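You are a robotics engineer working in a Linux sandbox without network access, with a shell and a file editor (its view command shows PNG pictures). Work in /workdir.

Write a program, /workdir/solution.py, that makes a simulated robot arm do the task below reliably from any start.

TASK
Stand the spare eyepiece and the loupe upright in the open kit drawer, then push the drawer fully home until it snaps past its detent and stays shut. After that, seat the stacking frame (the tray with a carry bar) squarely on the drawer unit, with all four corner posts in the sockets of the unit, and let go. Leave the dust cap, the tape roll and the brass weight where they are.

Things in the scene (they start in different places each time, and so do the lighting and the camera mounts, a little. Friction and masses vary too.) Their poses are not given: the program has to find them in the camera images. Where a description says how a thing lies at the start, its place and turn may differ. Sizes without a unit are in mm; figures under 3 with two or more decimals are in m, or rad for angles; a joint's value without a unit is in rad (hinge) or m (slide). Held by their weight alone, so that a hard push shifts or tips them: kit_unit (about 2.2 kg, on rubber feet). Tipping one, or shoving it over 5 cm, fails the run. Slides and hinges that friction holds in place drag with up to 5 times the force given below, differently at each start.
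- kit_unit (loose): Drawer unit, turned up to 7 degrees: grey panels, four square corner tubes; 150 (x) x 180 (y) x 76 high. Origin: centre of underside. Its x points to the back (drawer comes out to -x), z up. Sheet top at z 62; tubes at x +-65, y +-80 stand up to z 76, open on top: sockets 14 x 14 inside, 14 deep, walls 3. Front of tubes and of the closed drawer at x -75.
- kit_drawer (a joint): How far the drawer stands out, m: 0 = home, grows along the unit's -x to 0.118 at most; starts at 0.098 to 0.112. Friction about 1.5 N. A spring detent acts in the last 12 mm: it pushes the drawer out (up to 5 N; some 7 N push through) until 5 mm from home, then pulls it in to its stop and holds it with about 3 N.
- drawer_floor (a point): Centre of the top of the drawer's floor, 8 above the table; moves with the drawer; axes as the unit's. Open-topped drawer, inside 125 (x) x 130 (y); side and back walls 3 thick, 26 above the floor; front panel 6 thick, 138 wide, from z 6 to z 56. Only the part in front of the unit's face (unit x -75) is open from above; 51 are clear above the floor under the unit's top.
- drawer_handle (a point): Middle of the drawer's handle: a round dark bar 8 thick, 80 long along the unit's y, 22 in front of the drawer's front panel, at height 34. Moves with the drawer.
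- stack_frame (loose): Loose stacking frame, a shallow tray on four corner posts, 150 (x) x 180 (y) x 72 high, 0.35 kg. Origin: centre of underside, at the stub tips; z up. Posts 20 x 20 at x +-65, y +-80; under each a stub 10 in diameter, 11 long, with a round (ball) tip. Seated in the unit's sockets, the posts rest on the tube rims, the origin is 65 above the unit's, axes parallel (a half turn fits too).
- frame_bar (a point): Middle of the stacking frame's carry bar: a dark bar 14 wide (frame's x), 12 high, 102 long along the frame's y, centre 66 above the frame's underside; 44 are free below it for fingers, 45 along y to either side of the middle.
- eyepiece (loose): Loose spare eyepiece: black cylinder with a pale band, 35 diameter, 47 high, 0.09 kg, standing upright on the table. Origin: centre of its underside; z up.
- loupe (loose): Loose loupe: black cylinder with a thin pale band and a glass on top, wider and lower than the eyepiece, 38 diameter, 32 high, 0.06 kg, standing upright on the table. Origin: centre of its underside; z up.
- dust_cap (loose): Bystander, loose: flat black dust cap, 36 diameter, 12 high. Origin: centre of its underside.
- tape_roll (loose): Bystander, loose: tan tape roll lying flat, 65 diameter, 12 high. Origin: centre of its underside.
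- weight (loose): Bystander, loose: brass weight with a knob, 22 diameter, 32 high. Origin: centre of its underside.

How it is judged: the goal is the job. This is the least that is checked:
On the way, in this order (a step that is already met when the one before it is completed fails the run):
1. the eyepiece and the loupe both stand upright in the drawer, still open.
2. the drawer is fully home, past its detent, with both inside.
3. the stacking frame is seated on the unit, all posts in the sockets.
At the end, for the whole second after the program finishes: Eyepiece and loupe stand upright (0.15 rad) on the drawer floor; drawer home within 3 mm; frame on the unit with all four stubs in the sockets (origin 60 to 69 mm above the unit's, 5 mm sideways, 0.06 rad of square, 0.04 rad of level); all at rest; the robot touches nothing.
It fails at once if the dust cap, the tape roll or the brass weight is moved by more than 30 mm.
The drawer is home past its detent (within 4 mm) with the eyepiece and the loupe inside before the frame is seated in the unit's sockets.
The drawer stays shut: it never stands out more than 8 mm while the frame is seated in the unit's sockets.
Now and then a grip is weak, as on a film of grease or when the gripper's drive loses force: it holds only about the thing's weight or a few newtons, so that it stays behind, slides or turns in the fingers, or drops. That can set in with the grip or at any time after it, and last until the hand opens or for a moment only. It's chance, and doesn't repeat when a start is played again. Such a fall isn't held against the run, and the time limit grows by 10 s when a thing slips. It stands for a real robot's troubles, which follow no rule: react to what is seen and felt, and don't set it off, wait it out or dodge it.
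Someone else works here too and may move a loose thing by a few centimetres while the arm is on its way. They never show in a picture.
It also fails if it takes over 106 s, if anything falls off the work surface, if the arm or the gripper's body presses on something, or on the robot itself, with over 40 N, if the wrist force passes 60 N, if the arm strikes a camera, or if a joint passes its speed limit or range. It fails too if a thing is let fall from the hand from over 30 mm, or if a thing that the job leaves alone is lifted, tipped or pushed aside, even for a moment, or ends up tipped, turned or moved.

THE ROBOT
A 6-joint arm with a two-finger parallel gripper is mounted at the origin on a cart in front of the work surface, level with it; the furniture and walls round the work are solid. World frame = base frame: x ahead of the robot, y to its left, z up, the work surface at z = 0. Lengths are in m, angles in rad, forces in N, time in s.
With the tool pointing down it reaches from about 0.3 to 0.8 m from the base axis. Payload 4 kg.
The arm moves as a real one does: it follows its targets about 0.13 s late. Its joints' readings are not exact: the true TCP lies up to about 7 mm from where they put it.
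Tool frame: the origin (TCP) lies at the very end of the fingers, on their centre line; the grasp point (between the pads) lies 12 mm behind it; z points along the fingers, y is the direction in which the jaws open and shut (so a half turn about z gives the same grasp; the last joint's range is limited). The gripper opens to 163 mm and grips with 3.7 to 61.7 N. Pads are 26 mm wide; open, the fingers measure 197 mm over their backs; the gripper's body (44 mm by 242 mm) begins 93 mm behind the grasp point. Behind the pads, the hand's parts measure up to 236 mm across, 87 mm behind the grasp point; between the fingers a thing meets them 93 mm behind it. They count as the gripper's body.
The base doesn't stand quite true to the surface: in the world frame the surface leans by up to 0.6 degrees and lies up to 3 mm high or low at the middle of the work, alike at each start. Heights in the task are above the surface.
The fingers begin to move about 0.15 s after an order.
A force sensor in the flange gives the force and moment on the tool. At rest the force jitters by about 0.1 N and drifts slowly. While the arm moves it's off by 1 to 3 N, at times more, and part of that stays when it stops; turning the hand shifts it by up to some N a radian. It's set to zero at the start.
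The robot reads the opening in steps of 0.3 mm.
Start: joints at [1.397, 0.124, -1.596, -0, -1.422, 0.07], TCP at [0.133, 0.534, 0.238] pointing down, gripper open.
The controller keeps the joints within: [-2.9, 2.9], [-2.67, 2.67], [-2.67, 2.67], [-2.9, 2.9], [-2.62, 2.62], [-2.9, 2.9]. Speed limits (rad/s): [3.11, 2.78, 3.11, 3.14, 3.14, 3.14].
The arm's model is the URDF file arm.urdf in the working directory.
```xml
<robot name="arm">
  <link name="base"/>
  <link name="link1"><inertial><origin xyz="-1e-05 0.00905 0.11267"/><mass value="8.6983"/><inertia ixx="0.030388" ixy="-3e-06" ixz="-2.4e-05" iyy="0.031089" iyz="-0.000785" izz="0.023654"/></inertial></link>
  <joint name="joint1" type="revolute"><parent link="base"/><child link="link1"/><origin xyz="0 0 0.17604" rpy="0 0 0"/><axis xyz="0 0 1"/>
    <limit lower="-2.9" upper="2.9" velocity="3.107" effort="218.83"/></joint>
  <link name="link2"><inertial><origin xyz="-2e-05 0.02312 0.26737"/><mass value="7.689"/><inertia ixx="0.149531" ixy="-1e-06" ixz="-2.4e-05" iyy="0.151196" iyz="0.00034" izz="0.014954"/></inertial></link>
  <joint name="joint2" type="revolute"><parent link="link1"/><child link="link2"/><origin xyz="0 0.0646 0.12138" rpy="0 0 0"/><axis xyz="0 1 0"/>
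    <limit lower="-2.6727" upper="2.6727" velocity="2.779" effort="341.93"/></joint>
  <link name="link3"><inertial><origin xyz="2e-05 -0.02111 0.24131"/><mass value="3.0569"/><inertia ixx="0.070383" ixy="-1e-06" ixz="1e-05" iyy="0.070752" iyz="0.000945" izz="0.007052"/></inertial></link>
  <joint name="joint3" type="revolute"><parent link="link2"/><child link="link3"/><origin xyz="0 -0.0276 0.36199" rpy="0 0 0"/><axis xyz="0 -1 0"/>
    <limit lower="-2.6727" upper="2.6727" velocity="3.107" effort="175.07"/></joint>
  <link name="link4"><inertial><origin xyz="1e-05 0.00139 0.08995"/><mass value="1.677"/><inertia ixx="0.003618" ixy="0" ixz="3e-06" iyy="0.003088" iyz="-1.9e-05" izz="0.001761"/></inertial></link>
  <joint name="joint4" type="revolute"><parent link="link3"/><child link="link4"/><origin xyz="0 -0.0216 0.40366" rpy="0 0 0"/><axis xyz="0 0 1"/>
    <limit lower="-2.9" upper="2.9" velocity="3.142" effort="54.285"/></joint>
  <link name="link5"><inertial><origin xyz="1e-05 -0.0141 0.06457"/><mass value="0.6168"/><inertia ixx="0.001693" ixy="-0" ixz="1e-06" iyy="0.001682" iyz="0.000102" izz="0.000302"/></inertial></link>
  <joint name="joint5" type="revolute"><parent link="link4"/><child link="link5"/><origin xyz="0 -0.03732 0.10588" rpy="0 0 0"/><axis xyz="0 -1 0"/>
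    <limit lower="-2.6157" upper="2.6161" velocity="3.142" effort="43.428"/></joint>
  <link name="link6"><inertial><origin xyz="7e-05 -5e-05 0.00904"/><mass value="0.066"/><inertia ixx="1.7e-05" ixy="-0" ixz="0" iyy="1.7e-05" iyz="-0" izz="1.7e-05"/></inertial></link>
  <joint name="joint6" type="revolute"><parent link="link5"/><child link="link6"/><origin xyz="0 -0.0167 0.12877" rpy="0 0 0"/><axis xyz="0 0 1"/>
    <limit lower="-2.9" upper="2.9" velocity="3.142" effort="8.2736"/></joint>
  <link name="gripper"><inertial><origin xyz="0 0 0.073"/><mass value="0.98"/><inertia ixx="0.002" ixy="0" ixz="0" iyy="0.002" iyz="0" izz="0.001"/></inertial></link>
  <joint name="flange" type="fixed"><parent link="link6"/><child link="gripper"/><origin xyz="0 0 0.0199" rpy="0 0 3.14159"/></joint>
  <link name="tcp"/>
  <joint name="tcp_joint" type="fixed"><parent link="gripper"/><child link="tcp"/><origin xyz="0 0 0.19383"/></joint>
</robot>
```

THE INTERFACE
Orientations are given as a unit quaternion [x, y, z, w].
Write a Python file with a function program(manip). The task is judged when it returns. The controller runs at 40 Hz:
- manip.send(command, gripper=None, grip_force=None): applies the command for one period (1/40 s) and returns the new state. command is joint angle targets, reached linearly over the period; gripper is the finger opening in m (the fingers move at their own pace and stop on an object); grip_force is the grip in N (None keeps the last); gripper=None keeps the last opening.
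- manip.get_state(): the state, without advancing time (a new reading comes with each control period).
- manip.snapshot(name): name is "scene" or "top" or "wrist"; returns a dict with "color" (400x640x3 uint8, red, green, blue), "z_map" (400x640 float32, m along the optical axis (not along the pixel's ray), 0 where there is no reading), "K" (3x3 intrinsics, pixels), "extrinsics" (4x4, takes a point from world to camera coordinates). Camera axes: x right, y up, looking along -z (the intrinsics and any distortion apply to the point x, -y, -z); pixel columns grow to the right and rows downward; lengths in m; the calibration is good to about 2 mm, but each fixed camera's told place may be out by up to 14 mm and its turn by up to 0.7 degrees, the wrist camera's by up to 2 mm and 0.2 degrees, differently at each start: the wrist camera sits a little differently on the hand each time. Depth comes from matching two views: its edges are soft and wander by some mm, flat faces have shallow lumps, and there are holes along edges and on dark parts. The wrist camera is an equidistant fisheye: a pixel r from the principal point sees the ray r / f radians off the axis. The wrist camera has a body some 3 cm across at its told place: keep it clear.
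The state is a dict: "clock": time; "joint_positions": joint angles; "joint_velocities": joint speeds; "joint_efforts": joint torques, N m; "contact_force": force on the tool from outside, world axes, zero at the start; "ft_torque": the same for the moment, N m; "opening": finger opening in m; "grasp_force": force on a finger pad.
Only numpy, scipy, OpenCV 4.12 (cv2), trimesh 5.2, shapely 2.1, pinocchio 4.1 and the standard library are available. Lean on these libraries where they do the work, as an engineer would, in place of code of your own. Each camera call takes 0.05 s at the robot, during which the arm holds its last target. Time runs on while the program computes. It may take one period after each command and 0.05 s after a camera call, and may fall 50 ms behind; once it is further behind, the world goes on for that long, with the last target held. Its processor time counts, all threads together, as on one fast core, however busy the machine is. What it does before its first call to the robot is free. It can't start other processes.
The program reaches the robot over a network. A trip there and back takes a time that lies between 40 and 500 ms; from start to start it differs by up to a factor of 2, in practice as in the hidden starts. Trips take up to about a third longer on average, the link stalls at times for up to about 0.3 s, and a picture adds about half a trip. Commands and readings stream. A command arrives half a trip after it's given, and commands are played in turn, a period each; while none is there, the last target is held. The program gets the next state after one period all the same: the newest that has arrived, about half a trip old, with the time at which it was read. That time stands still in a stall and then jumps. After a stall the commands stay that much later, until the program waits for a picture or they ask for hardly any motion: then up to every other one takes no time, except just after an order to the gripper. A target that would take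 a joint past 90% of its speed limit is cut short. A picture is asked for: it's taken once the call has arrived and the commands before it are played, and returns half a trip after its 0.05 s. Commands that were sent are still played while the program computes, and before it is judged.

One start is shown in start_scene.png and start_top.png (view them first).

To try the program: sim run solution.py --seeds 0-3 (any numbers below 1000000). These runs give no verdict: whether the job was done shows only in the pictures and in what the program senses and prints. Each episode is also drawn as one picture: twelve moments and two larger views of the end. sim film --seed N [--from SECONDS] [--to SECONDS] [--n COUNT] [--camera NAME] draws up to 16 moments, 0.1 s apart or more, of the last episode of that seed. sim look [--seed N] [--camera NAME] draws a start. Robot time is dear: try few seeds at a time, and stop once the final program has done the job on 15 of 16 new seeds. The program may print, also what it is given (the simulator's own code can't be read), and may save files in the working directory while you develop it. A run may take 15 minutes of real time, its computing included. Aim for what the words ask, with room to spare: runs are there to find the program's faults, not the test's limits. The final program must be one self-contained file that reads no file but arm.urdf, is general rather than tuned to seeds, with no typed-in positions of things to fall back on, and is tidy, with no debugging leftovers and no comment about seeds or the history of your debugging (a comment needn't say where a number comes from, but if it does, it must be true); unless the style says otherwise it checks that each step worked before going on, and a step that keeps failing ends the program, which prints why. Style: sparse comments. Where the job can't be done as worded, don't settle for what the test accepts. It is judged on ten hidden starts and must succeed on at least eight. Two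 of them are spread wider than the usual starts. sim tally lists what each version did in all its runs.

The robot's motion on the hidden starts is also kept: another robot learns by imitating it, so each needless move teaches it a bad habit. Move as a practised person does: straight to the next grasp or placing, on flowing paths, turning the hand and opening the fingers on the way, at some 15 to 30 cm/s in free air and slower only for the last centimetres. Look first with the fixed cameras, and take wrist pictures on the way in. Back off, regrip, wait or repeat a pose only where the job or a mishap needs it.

```bash
cd /workdir; ls -la; cat arm.urdf | head -50; sim --help; nproc; python3 -V
```

View /workdir/start_scene.png

View /workdir/start_top.png

```text
total 712
drwxr-xr-x  3 agent agent   4096 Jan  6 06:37 .
drwxr-xr-x 23 root  root    4096 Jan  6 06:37 ..
-rw-r--r--  1 agent agent   3061 Jan  1  1970 arm.urdf
drwxr-xr-x  2 agent agent   4096 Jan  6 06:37 pics
-rw-r--r--  1 agent agent 293415 Jan  1  1970 start_scene.png
-rw-r--r--  1 agent agent 415226 Jan  1  1970 start_top.png
<robot name="arm">
  <link name="base"/>
  <link name="link1"><inertial><origin xyz="-1e-05 0.00905 0.11267"/><mass value="8.6983"/><inertia ixx="0.030388" ixy="-3e-06" ixz="-2.4e-05" iyy="0.031089" iyz="-0.000785" izz="0.023654"/></inertial></link>
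  <joint name="joint1" type="revolute"><parent link="base"/><child link="link1"/><origin xyz="0 0 0.17604" rpy="0 0 0"/><axis xyz="0 0 1"/>
    <limit lower="-2.9" upper="2.9" velocity="3.107" effort="218.83"/></joint>
  <link name="link2"><inertial><origin xyz="-2e-05 0.02312 0.26737"/><mass value="7.689"/><inertia ixx="0.149531" ixy="-1e-06" ixz="-2.4e-05" iyy="0.151196" iyz="0.00034" izz="0.014954"/></inertial></link>
  <joint name="joint2" type="revolute"><parent link="link1"/><child link="link2"/><origin xyz="0 0.0646 0.12138" rpy="0 0 0"/><axis xyz="0 1 0"/>
    <limit lower="-2.6727" upper="2.6727" velocity="2.779" effort="341.93"/></joint>
  <link name="link3"><inertial><origin xyz="2e-05 -0.02111 0.24131"/><mass value="3.0569"/><inertia ixx="0.070383" ixy="-1e-06" ixz="1e-05" iyy="0.070752" iyz="0.000945" izz="0.007052"/></inertial></link>
  <joint name="joint3" type="revolute"><parent link="link2"/><child link="link3"/><origin xyz="0 -0.0276 0.36199" rpy="0 0 0"/><axis xyz="0 -1 0"/>
    <limit lower="-2.6727" upper="2.6727" velocity="3.107" effort="175.07"/></joint>
  <link name="link4"><inertial><origin xyz="1e-05 0.00139 0.08995"/><mass value="1.677"/><inertia ixx="0.003618" ixy="0" ixz="3e-06" iyy="0.003088" iyz="-1.9e-05" izz="0.001761"/></inertial></link>
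  <joint name="joint4" type="revolute"><parent link="link3"/><child link="link4"/><origin xyz="0 -0.0216 0.40366" rpy="0 0 0"/><axis xyz="0 0 1"/>
    <limit lower="-2.9" upper="2.9" velocity="3.142" effort="54.285"/></joint>
  <link name="link5"><inertial><origin xyz="1e-05 -0.0141 0.06457"/><mass value="0.6168"/><inertia ixx="0.001693" ixy="-0" ixz="1e-06" iyy="0.001682" iyz="0.000102" izz="0.000302"/></inertial></link>
  <joint name="joint5" type="revolute"><parent link="link4"/><child link="link5"/><origin xyz="0 -0.03732 0.10588" rpy="0 0 0"/><axis xyz="0 -1 0"/>
    <limit lower="-2.6157" upper="2.6161" velocity="3.142" effort="43.428"/></joint>
  <link name="link6"><inertial><origin xyz="7e-05 -5e-05 0.00904"/><mass value="0.066"/><inertia ixx="1.7e-05" ixy="-0" ixz="0" iyy="1.7e-05" iyz="-0" izz="1.7e-05"/></inertial></link>
  <joint name="joint6" type="revolute"><parent link="link5"/><child link="link6"/><origin xyz="0 -0.0167 0.12877" rpy="0 0 0"/><axis xyz="0 0 1"/>
    <limit lower="-2.9" upper="2.9" velocity="3.142" effort="8.2736"/></joint>
  <link name="gripper"><inertial><origin xyz="0 0 0.073"/><mass value="0.98"/><inertia ixx="0.002" ixy="0" ixz="0" iyy="0.002" iyz="0" izz="0.001"/></inertial></link>
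  <joint name="flange" type="fixed"><parent link="link6"/><child link="gripper"/><origin xyz="0 0 0.0199" rpy="0 0 3.14159"/></joint>
  <link name="tcp"/>
  <joint name="tcp_joint" type="fixed"><parent link="gripper"/><child link="tcp"/><origin xyz="0 0 0.19383"/></joint>
</robot>usage: sim [-h] {run,look,film,tally} ...

positional arguments:
  {run,look,film,tally}

options:
  -h, --help            show this help message and exit
4
Python 3.13.15
```

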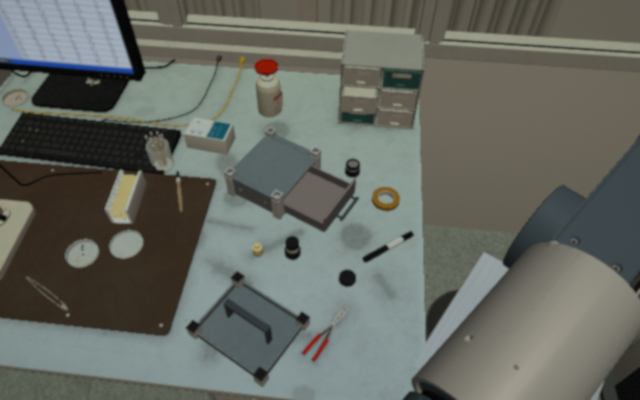

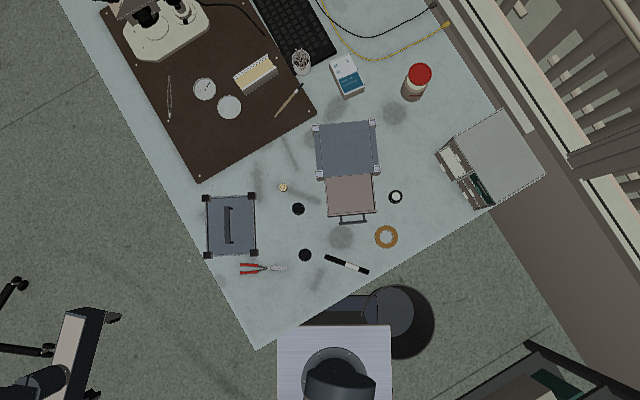

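```bash
cd /workdir; sim run --help; sim look --help; sim film --help; sim tally --help; ls pics; for s in 1 2 3 4; do sim look --seed $s --camera top; done; sim look --seed 1 --camera wrist
```

```text
usage: sim run [-h] [--seeds SEEDS] [--film] program

positional arguments:
  program

options:
  -h, --help     show this help message and exit
  --seeds SEEDS
  --film
usage: sim look [-h] [--seed SEED] [--camera CAMERA]

options:
  -h, --help       show this help message and exit
  --seed SEED
  --camera CAMERA
usage: sim film [-h] [--seed SEED] [--from START] [--to STOP] [--n N]
                [--camera CAMERA]

options:
  -h, --help       show this help message and exit
  --seed SEED
  --from START
  --to STOP
  --n N
  --camera CAMERA
usage: sim tally [-h] [program]

positional arguments:
  program

options:
  -h, --help  show this help message and exit
picture: /workdir/pics/look_1.png
picture: /workdir/pics/look_2.png
picture: /workdir/pics/look_3.png
picture: /workdir/pics/look_4.png
picture: /workdir/pics/look_5.png
```

```bash
cd /workdir; python3 -c "
import cv2,numpy as np
ims=[cv2.imread(f'pics/look_{i}.png') for i in range(1,6)]
print([i.shape for i in ims])
cv2.imwrite('pics/m.png',np.vstack([np.hstack(ims[:2]),np.hstack(ims[2:4])]))"
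```

View /workdir/pics/m.png

View /workdir/pics/look_5.png

```text
[(400, 640, 3), (400, 640, 3), (400, 640, 3), (400, 640, 3), (400, 640, 3)]
```

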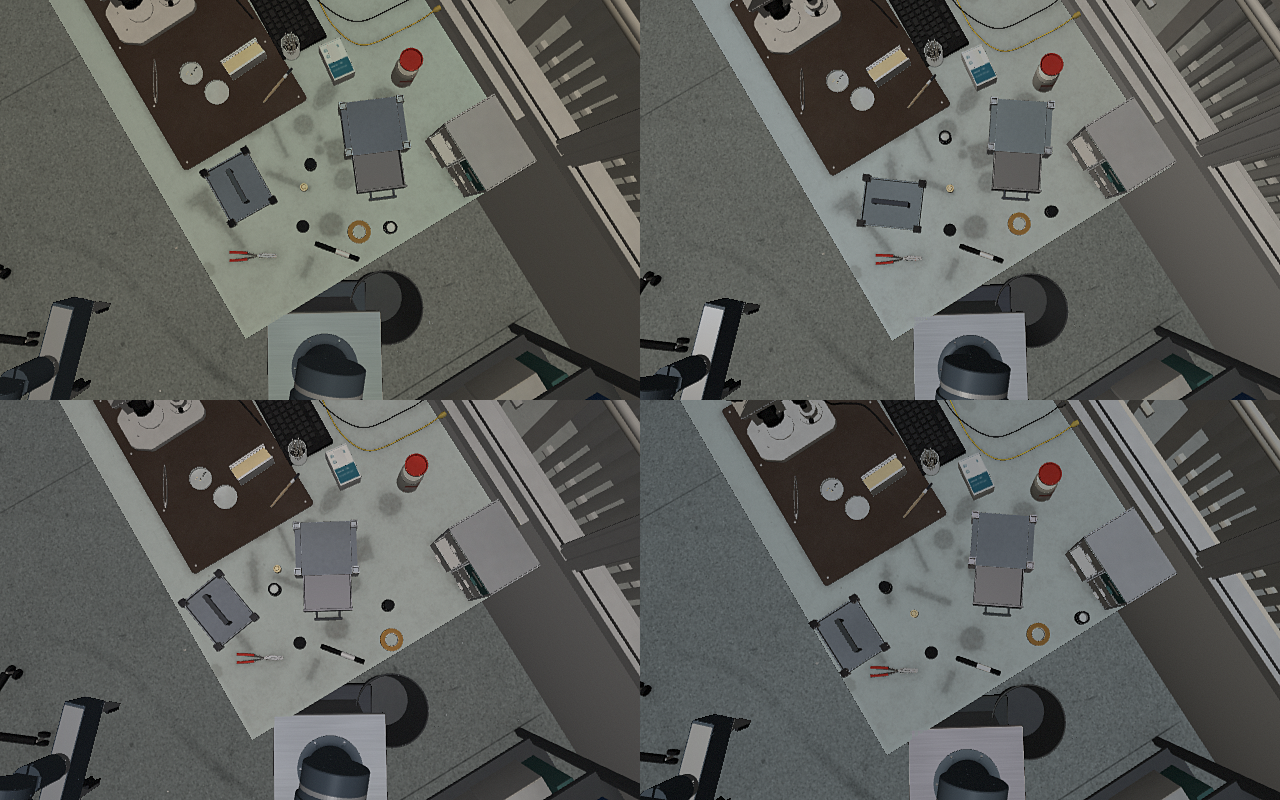

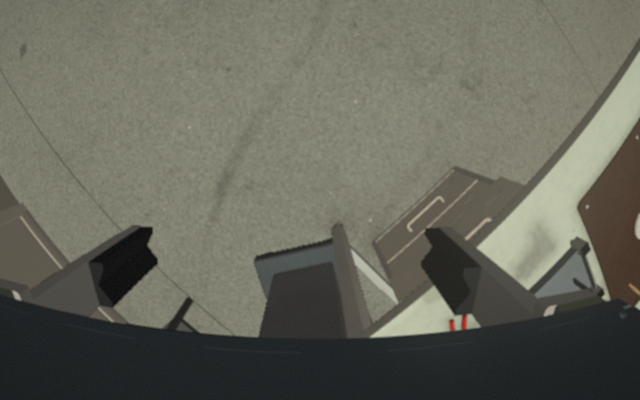

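```bash
cd /workdir; mkdir -p dev data; cat > dev/cap.py <<'E'
import numpy as np, pinocchio as pin, pickle, time, os
M=pin.buildModelFromUrdf('arm.urdf');D=M.createData();F=M.getFrameId('tcp')
def fk(q):
    pin.framesForwardKinematics(M,D,np.array(q));return D.oMf[F].homogeneous.copy()
def ik(T,q):
    q=np.array(q)
    for i in range(50):
        e=pin.log6(pin.SE3(np.linalg.inv(fk(q))@T)).vector
        if np.linalg.norm(e)<1e-7:break
        q=q+np.linalg.solve(pin.computeFrameJacobian(M,D,q,F),e)
    return q
def pose(p,yaw):
    T=np.eye(4);c,s=np.cos(yaw),np.sin(yaw);T[:3,:3]=[[c,s,0],[s,-c,0],[0,0,-1]];T[:3,3]=p;return T
def program(m):
    out=[];log=[]
    s=m.get_state();print(s)
    q=np.array(s['joint_positions']);T=fk(q);print(T.round(3))
    def snap(n):
        t=m.get_state()['clock'];d=m.snapshot(n);st=m.get_state();out.append((n,d,st));print(n,t,st['clock'],list(d.keys()))
    for n in('top','scene','wrist'):snap(n)
    p=T[:3,3];y=np.arctan2(T[1,0],T[0,0]);y0=y-1.397+0.07;print(y,y0)
    for p1,y1,g in [([.45,.25,.22],y0,.163),([.42,0.,.20],y0,.08),([.42,-.1,.16],y0,.06)]:
        p1=np.array(p1)
        for i in range(1,81):
            u=i/80;u=u*u*(3-2*u)
            q=ik(pose(p+(p1-p)*u,y+(y1-y)*u),q);st=m.send(q,gripper=g);log.append((q,st))
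        for i in range(12):st=m.send(q);log.append((q,st))
        snap('wrist');p,y=p1,y1
    snap('top');snap('scene')
    pickle.dump((out,log),open('data/cap_%d.pkl'%len(os.listdir('data')),'wb'))
E
time sim run dev/cap.py --seeds 0; ls data
```

```text
seed 0: ran (10.77 s)
  peaks (forces smoothed over 0.04 s; joint_speed as a share of its limit): {'wrist_N': 0.69, 'joint_speed': 0.21}
  printed:
    {'clock': 0.0, 'joint_positions': array([ 1.39729632e+00,  1.24338667e-01, -1.59599304e+00,  5.14997138e-05,
           -1.42179777e+00,  7.02810542e-02]), 'joint_velocities': array([ 0.0012363 , -0.00077945, -0.00372768, -0.00170958, -0.00110743,
           -0.00055941]), 'joint_efforts': array([-1.80437549e-01, -3.73300611e+01,  3.01971110e+01, -8.85849363e-01,
           -2.77182041e-02,  1.28913056e-02]), 'contact_force': array([0., 0., 0.]), 'ft_torque': array([-6.89360063e-05, -9.69951632e-04,  5.86733829e-04]), 'grasp_force': 0.0, 'opening': 0.16348000000000001}
    [[ 0.241  0.97  -0.     0.133]
     [ 0.97  -0.241 -0.001  0.534]
     [-0.001 -0.    -1.     0.238]
     [ 0.     0.     0.     1.   ]]
    top 0.0 0.225 ['color', 'z_map', 'K', 'extrinsics']
    scene 0.225 0.5583 ['color', 'z_map', 'K', 'extrinsics']
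    wrist 0.5583 0.85 ['color', 'z_map', 'K', 'extrinsics']
    1.3270102659952743 1.0265995274261197e-05
    wrist 3.1583 3.5083 ['color', 'z_map', 'K', 'extrinsics']
    wrist 5.7667 6.1333 ['color', 'z_map', 'K', 'extrinsics']
    wrist 8.4167 8.7667 ['color', 'z_map', 'K', 'extrinsics']
    top 8.7667 9.0583 ['color', 'z_map', 'K', 'extrinsics']
    scene 9.0583 9.3833 ['color', 'z_map', 'K', 'extrinsics']
seed 0 drawn, picture: /workdir/pics/film_1_0.png
1 run
cap_0.pkl

real	0m18.237s
user	0m0.029s
sys	0m0.000s
```

```bash
cd /workdir; cat > dev/v.py <<'E'
import pickle,numpy as np,cv2,sys
sys.path.insert(0,'dev');from cap import fk
np.set_printoptions(precision=4,suppress=True,linewidth=150)
out,log=pickle.load(open('data/cap_0.pkl','rb'))
rows=[]
for n,d,st in out:
    print(n,d['K'].ravel());E=np.linalg.inv(d['extrinsics']);print(E)
    if n=='wrist':print(np.linalg.inv(fk(st['joint_positions']))@E)
    z=d['z_map'];lo,hi=(0.05,.5) if n=='wrist' else (np.median(z[150:250,250:400])-.15,np.median(z[150:250,250:400])+.15)
    c=cv2.applyColorMap(np.clip((z-lo)/(hi-lo)*255,0,255).astype('u1'),cv2.COLORMAP_TURBO);c[z==0]=0
    rows.append(np.hstack([d['color'][...,::-1],c]))
cv2.imwrite('pics/a.png',np.vstack(rows[:2]));cv2.imwrite('pics/b.png',np.vstack(rows[3:6]))
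for q,st in log[30:100:4]:print(st['clock'],q-st['joint_positions'],st['contact_force'],st['opening'])
E
python3 dev/v.py
```

View /workdir/pics/a.png

View /workdir/pics/b.png

View /workdir/pics/film_1_0.png

```text
top [484.031    0.     323.4562   0.     484.031  196.351    0.       0.       1.    ]
[[-0.003   0.9961 -0.0876  0.3876]
 [-1.     -0.0031 -0.0005  0.0181]
 [-0.0007  0.0876  0.9962  1.3856]
 [ 0.      0.      0.      1.    ]]
scene [509.745    0.     312.7644   0.     509.745  201.2553   0.       0.       1.    ]
[[-0.8248  0.4408 -0.3542  0.0743]
 [-0.5653 -0.6556  0.5006  0.5334]
 [-0.0116  0.6131  0.7899  0.932 ]
 [ 0.      0.      0.      1.    ]]
wrist [325.593    0.     316.0109   0.     325.593  201.5655   0.       0.       1.    ]
[[ 0.9701  0.2354  0.0586  0.1659]
 [-0.2426  0.9421  0.2315  0.5962]
 [-0.0007 -0.2388  0.9711  0.4123]
 [ 0.      0.      0.      1.    ]]
[[-0.0012  0.9711  0.2387  0.0686]
 [ 1.      0.001   0.0009  0.0171]
 [ 0.0006  0.2387 -0.9711 -0.1738]
 [ 0.      0.      0.      1.    ]]
wrist [325.593    0.     316.0109   0.     325.593  201.5655   0.       0.       1.    ]
[[-0.0007  0.971   0.2389  0.5181]
 [-1.     -0.0005 -0.0007  0.2329]
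 [-0.0006 -0.2389  0.971   0.3938]
 [ 0.      0.      0.      1.    ]]
[[-0.0012  0.9709  0.2393  0.0685]
 [ 1.      0.0011  0.0006  0.0172]
 [ 0.0003  0.2393 -0.9709 -0.1735]
 [ 0.      0.      0.      1.    ]]
wrist [325.593    0.     316.0109   0.     325.593  201.5655   0.       0.       1.    ]
[[-0.0008  0.9711  0.2388  0.4887]
 [-1.     -0.0006 -0.0008 -0.0169]
 [-0.0007 -0.2388  0.9711  0.3738]
 [ 0.      0.      0.      1.    ]]
[[-0.0014  0.9711  0.2387  0.0686]
 [ 1.      0.0012  0.0009  0.0171]
 [ 0.0006  0.2387 -0.9711 -0.1738]
 [ 0.      0.      0.      1.    ]]
wrist [325.593    0.     316.0109   0.     325.593  201.5655   0.       0.       1.    ]
[[-0.001   0.9709  0.2394  0.4884]
 [-1.     -0.0008 -0.001  -0.1169]
 [-0.0008 -0.2394  0.9709  0.3334]
 [ 0.      0.      0.      1.    ]]
[[-0.0013  0.9711  0.2387  0.0686]
 [ 1.      0.0011  0.0009  0.0171]
 [ 0.0007  0.2387 -0.9711 -0.1738]
 [ 0.      0.      0.      1.    ]]
top [484.031    0.     323.4562   0.     484.031  196.351    0.       0.       1.    ]
[[-0.003   0.9961 -0.0876  0.3876]
 [-1.     -0.0031 -0.0005  0.0181]
 [-0.0007  0.0876  0.9962  1.3856]
 [ 0.      0.      0.      1.    ]]
scene [509.745    0.     312.7644   0.     509.745  201.2553   0.       0.       1.    ]
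[[-0.8248  0.4408 -0.3542  0.0743]
 [-0.5653 -0.6556  0.5006  0.5334]
 [-0.0116  0.6131  0.7899  0.932 ]
 [ 0.      0.      0.      1.    ]]
1.6167 [-0.167  -0.078  -0.0878 -0.0001  0.0099  0.121 ] [0.2812 0.5451 0.3525] 0.163145
1.725 [-0.184  -0.0689 -0.0786 -0.0001  0.0092  0.1229] [ 0.9769  1.0579 -0.8465] 0.163145
1.8333 [-0.1964 -0.055  -0.0647 -0.      0.0087  0.121 ] [ 0.9458  0.2797 -0.3784] 0.163145
1.9083 [-0.2218 -0.0444 -0.0549 -0.0001  0.0094  0.1287] [ 2.0486 -0.7962 -0.39  ] 0.163145
2.0167 [-0.2242 -0.0238 -0.0345 -0.0001  0.0094  0.1229] [ 1.9376 -0.6879 -0.0458] 0.163145
2.1083 [-0.2303 -0.0051 -0.0165 -0.0001  0.0099  0.122 ] [ 2.7057 -0.6595 -0.3594] 0.163145
2.2417 [-0.2034  0.0162  0.0052 -0.      0.0093  0.1059] [ 3.6136 -2.3691  0.1597] 0.163145
2.3417 [-0.1917  0.031   0.0202 -0.      0.0091  0.1008] [ 4.3061 -1.4681 -1.1073] 0.163145
2.425 [-0.1851  0.0449  0.0327 -0.0001  0.0089  0.0996] [ 3.927  -2.6103 -0.5868] 0.163145
2.5333 [-0.158   0.0526  0.0441 -0.      0.0077  0.0884] [ 1.656  -3.6804  0.1732] 0.163145
2.625 [-0.1365  0.0542  0.0482 -0.      0.0065  0.0795] [ 4.3845 -4.5011 -0.7712] 0.163145
2.7333 [-0.1027  0.0477  0.0434 -0.      0.0048  0.0627] [ 5.2341 -4.0208 -1.5753] 0.163145
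2.8167 [-0.0764  0.0396  0.0367 -0.      0.0035  0.0485] [ 4.969  -4.5131  0.0257] 0.163145
2.9417 [-0.0355  0.023   0.0221 -0.      0.0018  0.0242] [ 5.8872 -4.6649 -0.0239] 0.163145
3.0417 [-0.0137  0.0116  0.0114 -0.0001  0.0008  0.0105] [ 5.1425 -4.8765  0.3608] 0.163145
3.1333 [-0.0032  0.0043  0.0043 -0.      0.0003  0.0035] [ 4.821  -6.0405 -0.764 ] 0.163145
3.5833 [-0.002  -0.0007 -0.0015 -0.0001  0.0002 -0.0016] [ 4.0315 -5.4227  0.0574] 0.163145
3.6583 [-0.0086 -0.008  -0.0093 -0.      0.0011 -0.0082] [ 4.0935 -5.4971 -0.3408] 0.163145
```

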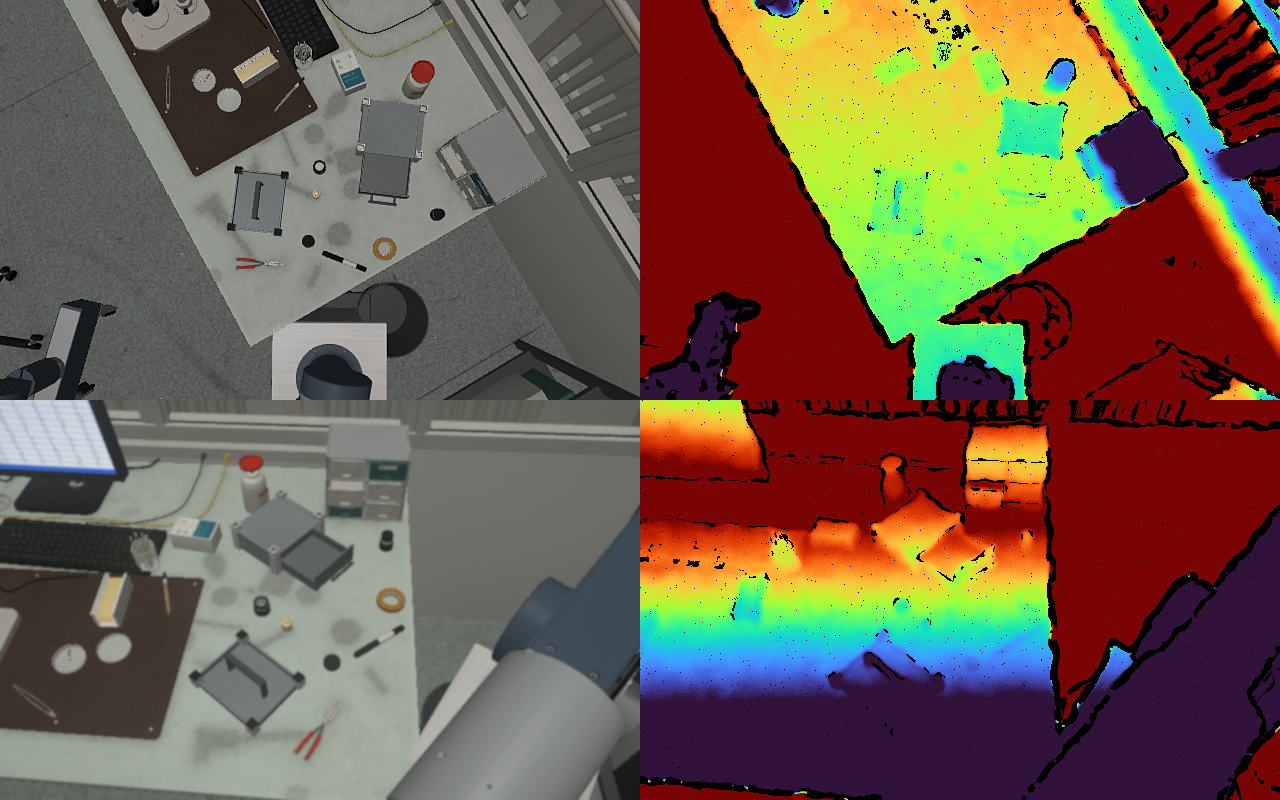

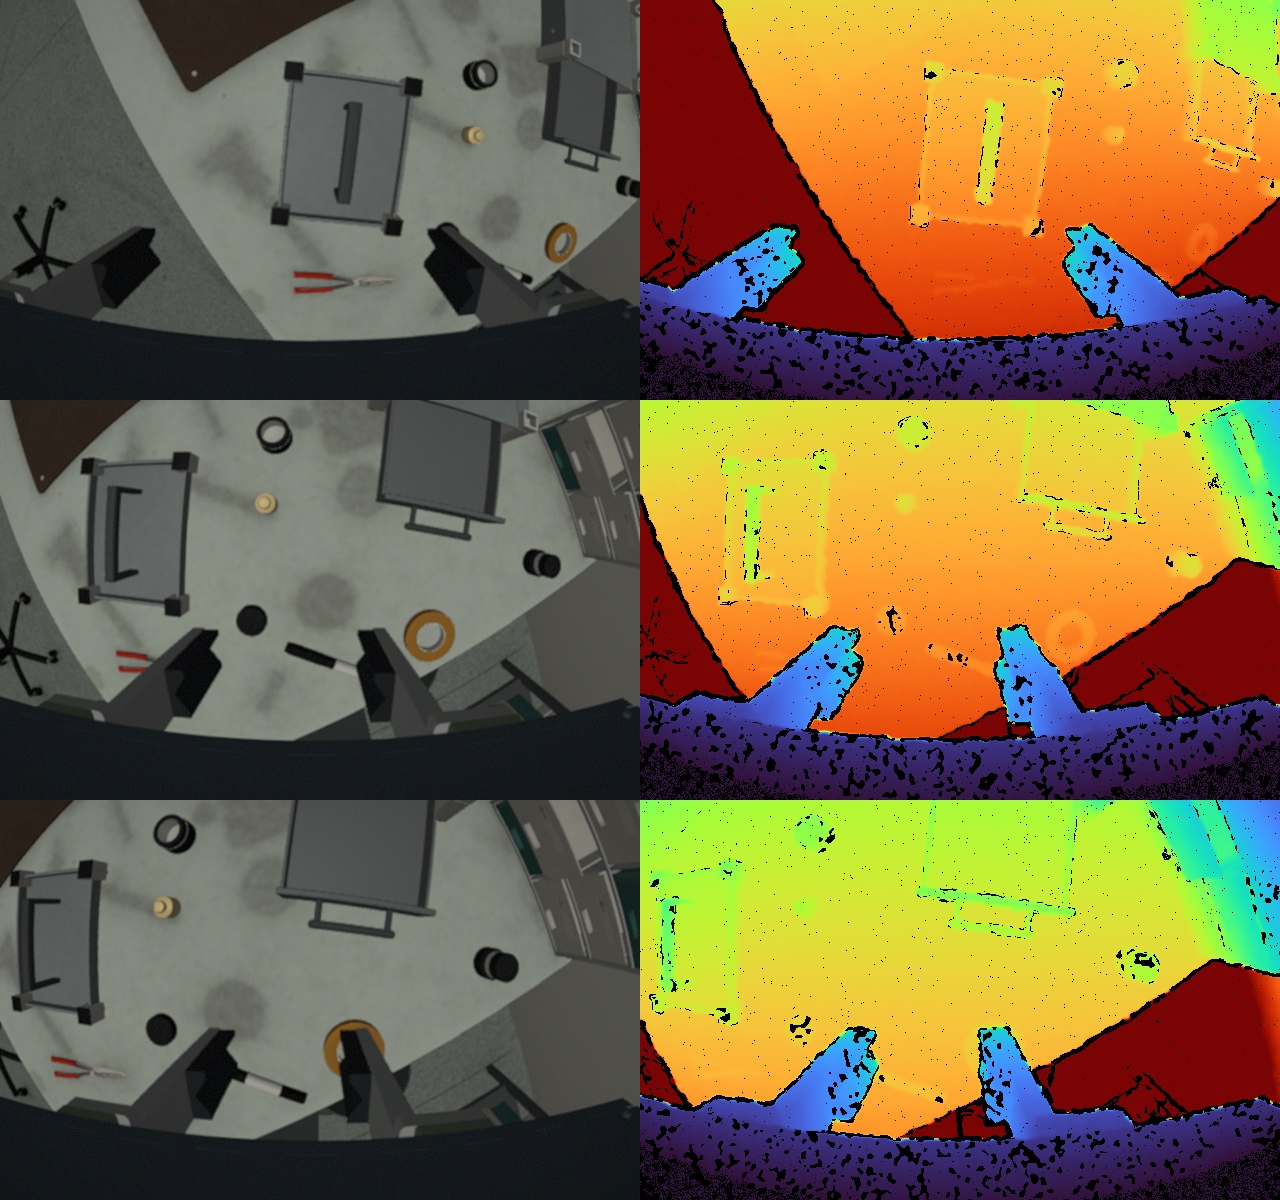

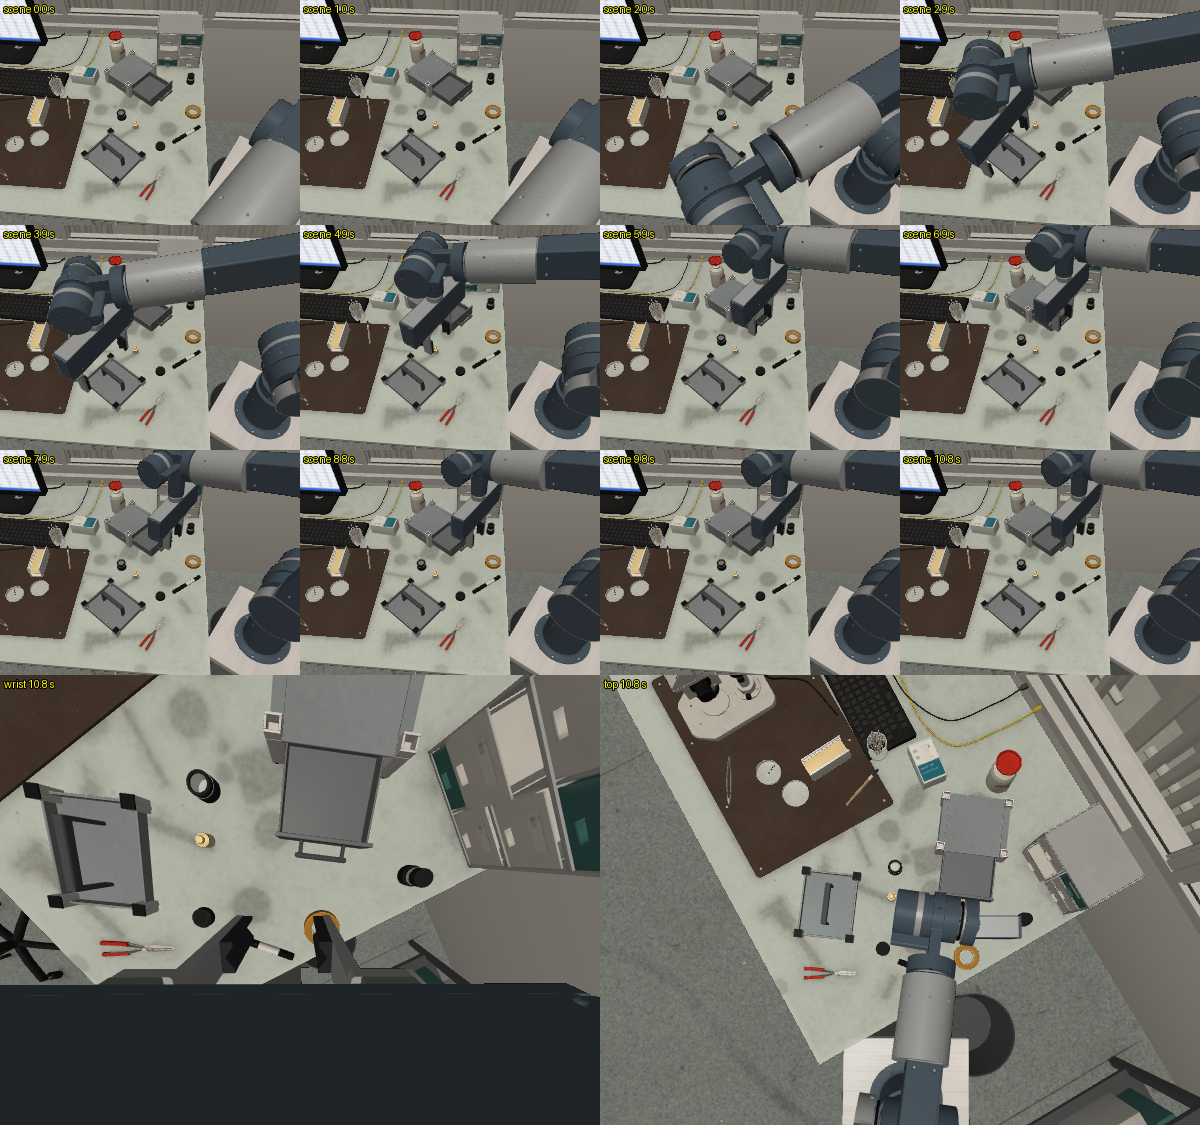

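```bash
cd /workdir; cat > dev/u.py <<'E'
import pickle,numpy as np,cv2,sys
sys.path.insert(0,'dev');from cap import fk
np.set_printoptions(precision=4,suppress=True,linewidth=150)
def cloud(n,d):
    K=d['K'];v,u=np.mgrid[:400,:640];x=(u-K[0,2])/K[0,0];y=(v-K[1,2])/K[1,1]
    if n=='wrist':
        r=np.hypot(x,y)+1e-9;k=np.tan(np.minimum(r,1.5))/r;x=x*k;y=y*k
    z=d['z_map'];P=np.stack([x*z,-y*z,-z],-1);E=np.linalg.inv(d['extrinsics'])
    W=P@E[:3,:3].T+E[:3,3];W[z==0]=np.nan;return W
def hcol(h,lo=-.01,hi=.09):
    c=cv2.applyColorMap(np.nan_to_num(np.clip((h-lo)/(hi-lo)*255,0,255)).astype('u1'),cv2.COLORMAP_TURBO);c[np.isnan(h)]=0;return c
E
cat > dev/v.py <<'E'
from u import *
out,log=pickle.load(open('data/cap_0.pkl','rb'))
rows=[]
for i,(a,b,c,e) in((0,(50,290,200,560)),(1,(60,300,120,480))):
    n,d,_=out[i];W=cloud(n,d)
    rows.append(cv2.resize(np.hstack([d['color'][a:b,c:e,::-1],hcol(W[a:b,c:e,2])]),None,fx=2.5,fy=2.5,interpolation=cv2.INTER_CUBIC))
cv2.imwrite('pics/a.png',np.vstack(rows))
rows=[]
for i in (3,4,5):
    n,d,_=out[i];W=cloud(n,d);rows.append(np.hstack([d['color'][...,::-1],hcol(W[...,2],-.01,.07)]))
cv2.imwrite('pics/b.png',np.vstack(rows))
W=cloud('top',out[0][1])
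for u,v in[(495,145),(422,72),(393,125),(385,175),(258,200),(245,200),(319,166),(437,214),(308,241),(340,210),(250,300),(440,150),(478,207),(545,175),(345,65),(303,50)]:print(u,v,W[v,u])
n,d,_=out[4];im=d['color'][...,::-1]
cv2.imwrite('pics/c.png',np.hstack([cv2.resize(np.clip(x*1.6,0,255).astype('u1'),(500,500),interpolation=cv2.INTER_CUBIC) for x in(im[0:70,240:310],out[5][1]['color'][130:200,460:530,::-1],out[3][1]['color'][40:110,445:515,::-1])]))
E
python3 dev/v.py
```

View /workdir/pics/a.png

View /workdir/pics/b.png

View /workdir/pics/c.png

```text
495 145 [ 0.6187 -0.4077  0.1991]
422 72 [ 0.8253 -0.2422  0.1426]
393 125 [ 0.7005 -0.174   0.071 ]
385 175 [ 0.5683 -0.1566  0.0187]
258 200 [0.4952 0.1995 0.0534]
245 200 [0.4975 0.2397 0.0267]
319 166 [0.5922 0.031  0.0354]
437 214 [ 0.4548 -0.2927  0.058 ]
308 241 [0.382  0.0621 0.0336]
340 210 [ 0.4688 -0.0279  0.0206]
250 300 [0.2174 0.2259 0.0064]
440 150 [nan nan nan]
478 207 [ 0.474  -0.4073  0.0534]
545 175 [nan nan nan]
345 65 [ 0.8754 -0.0431  0.0598]
303 50 [nan nan nan]
```

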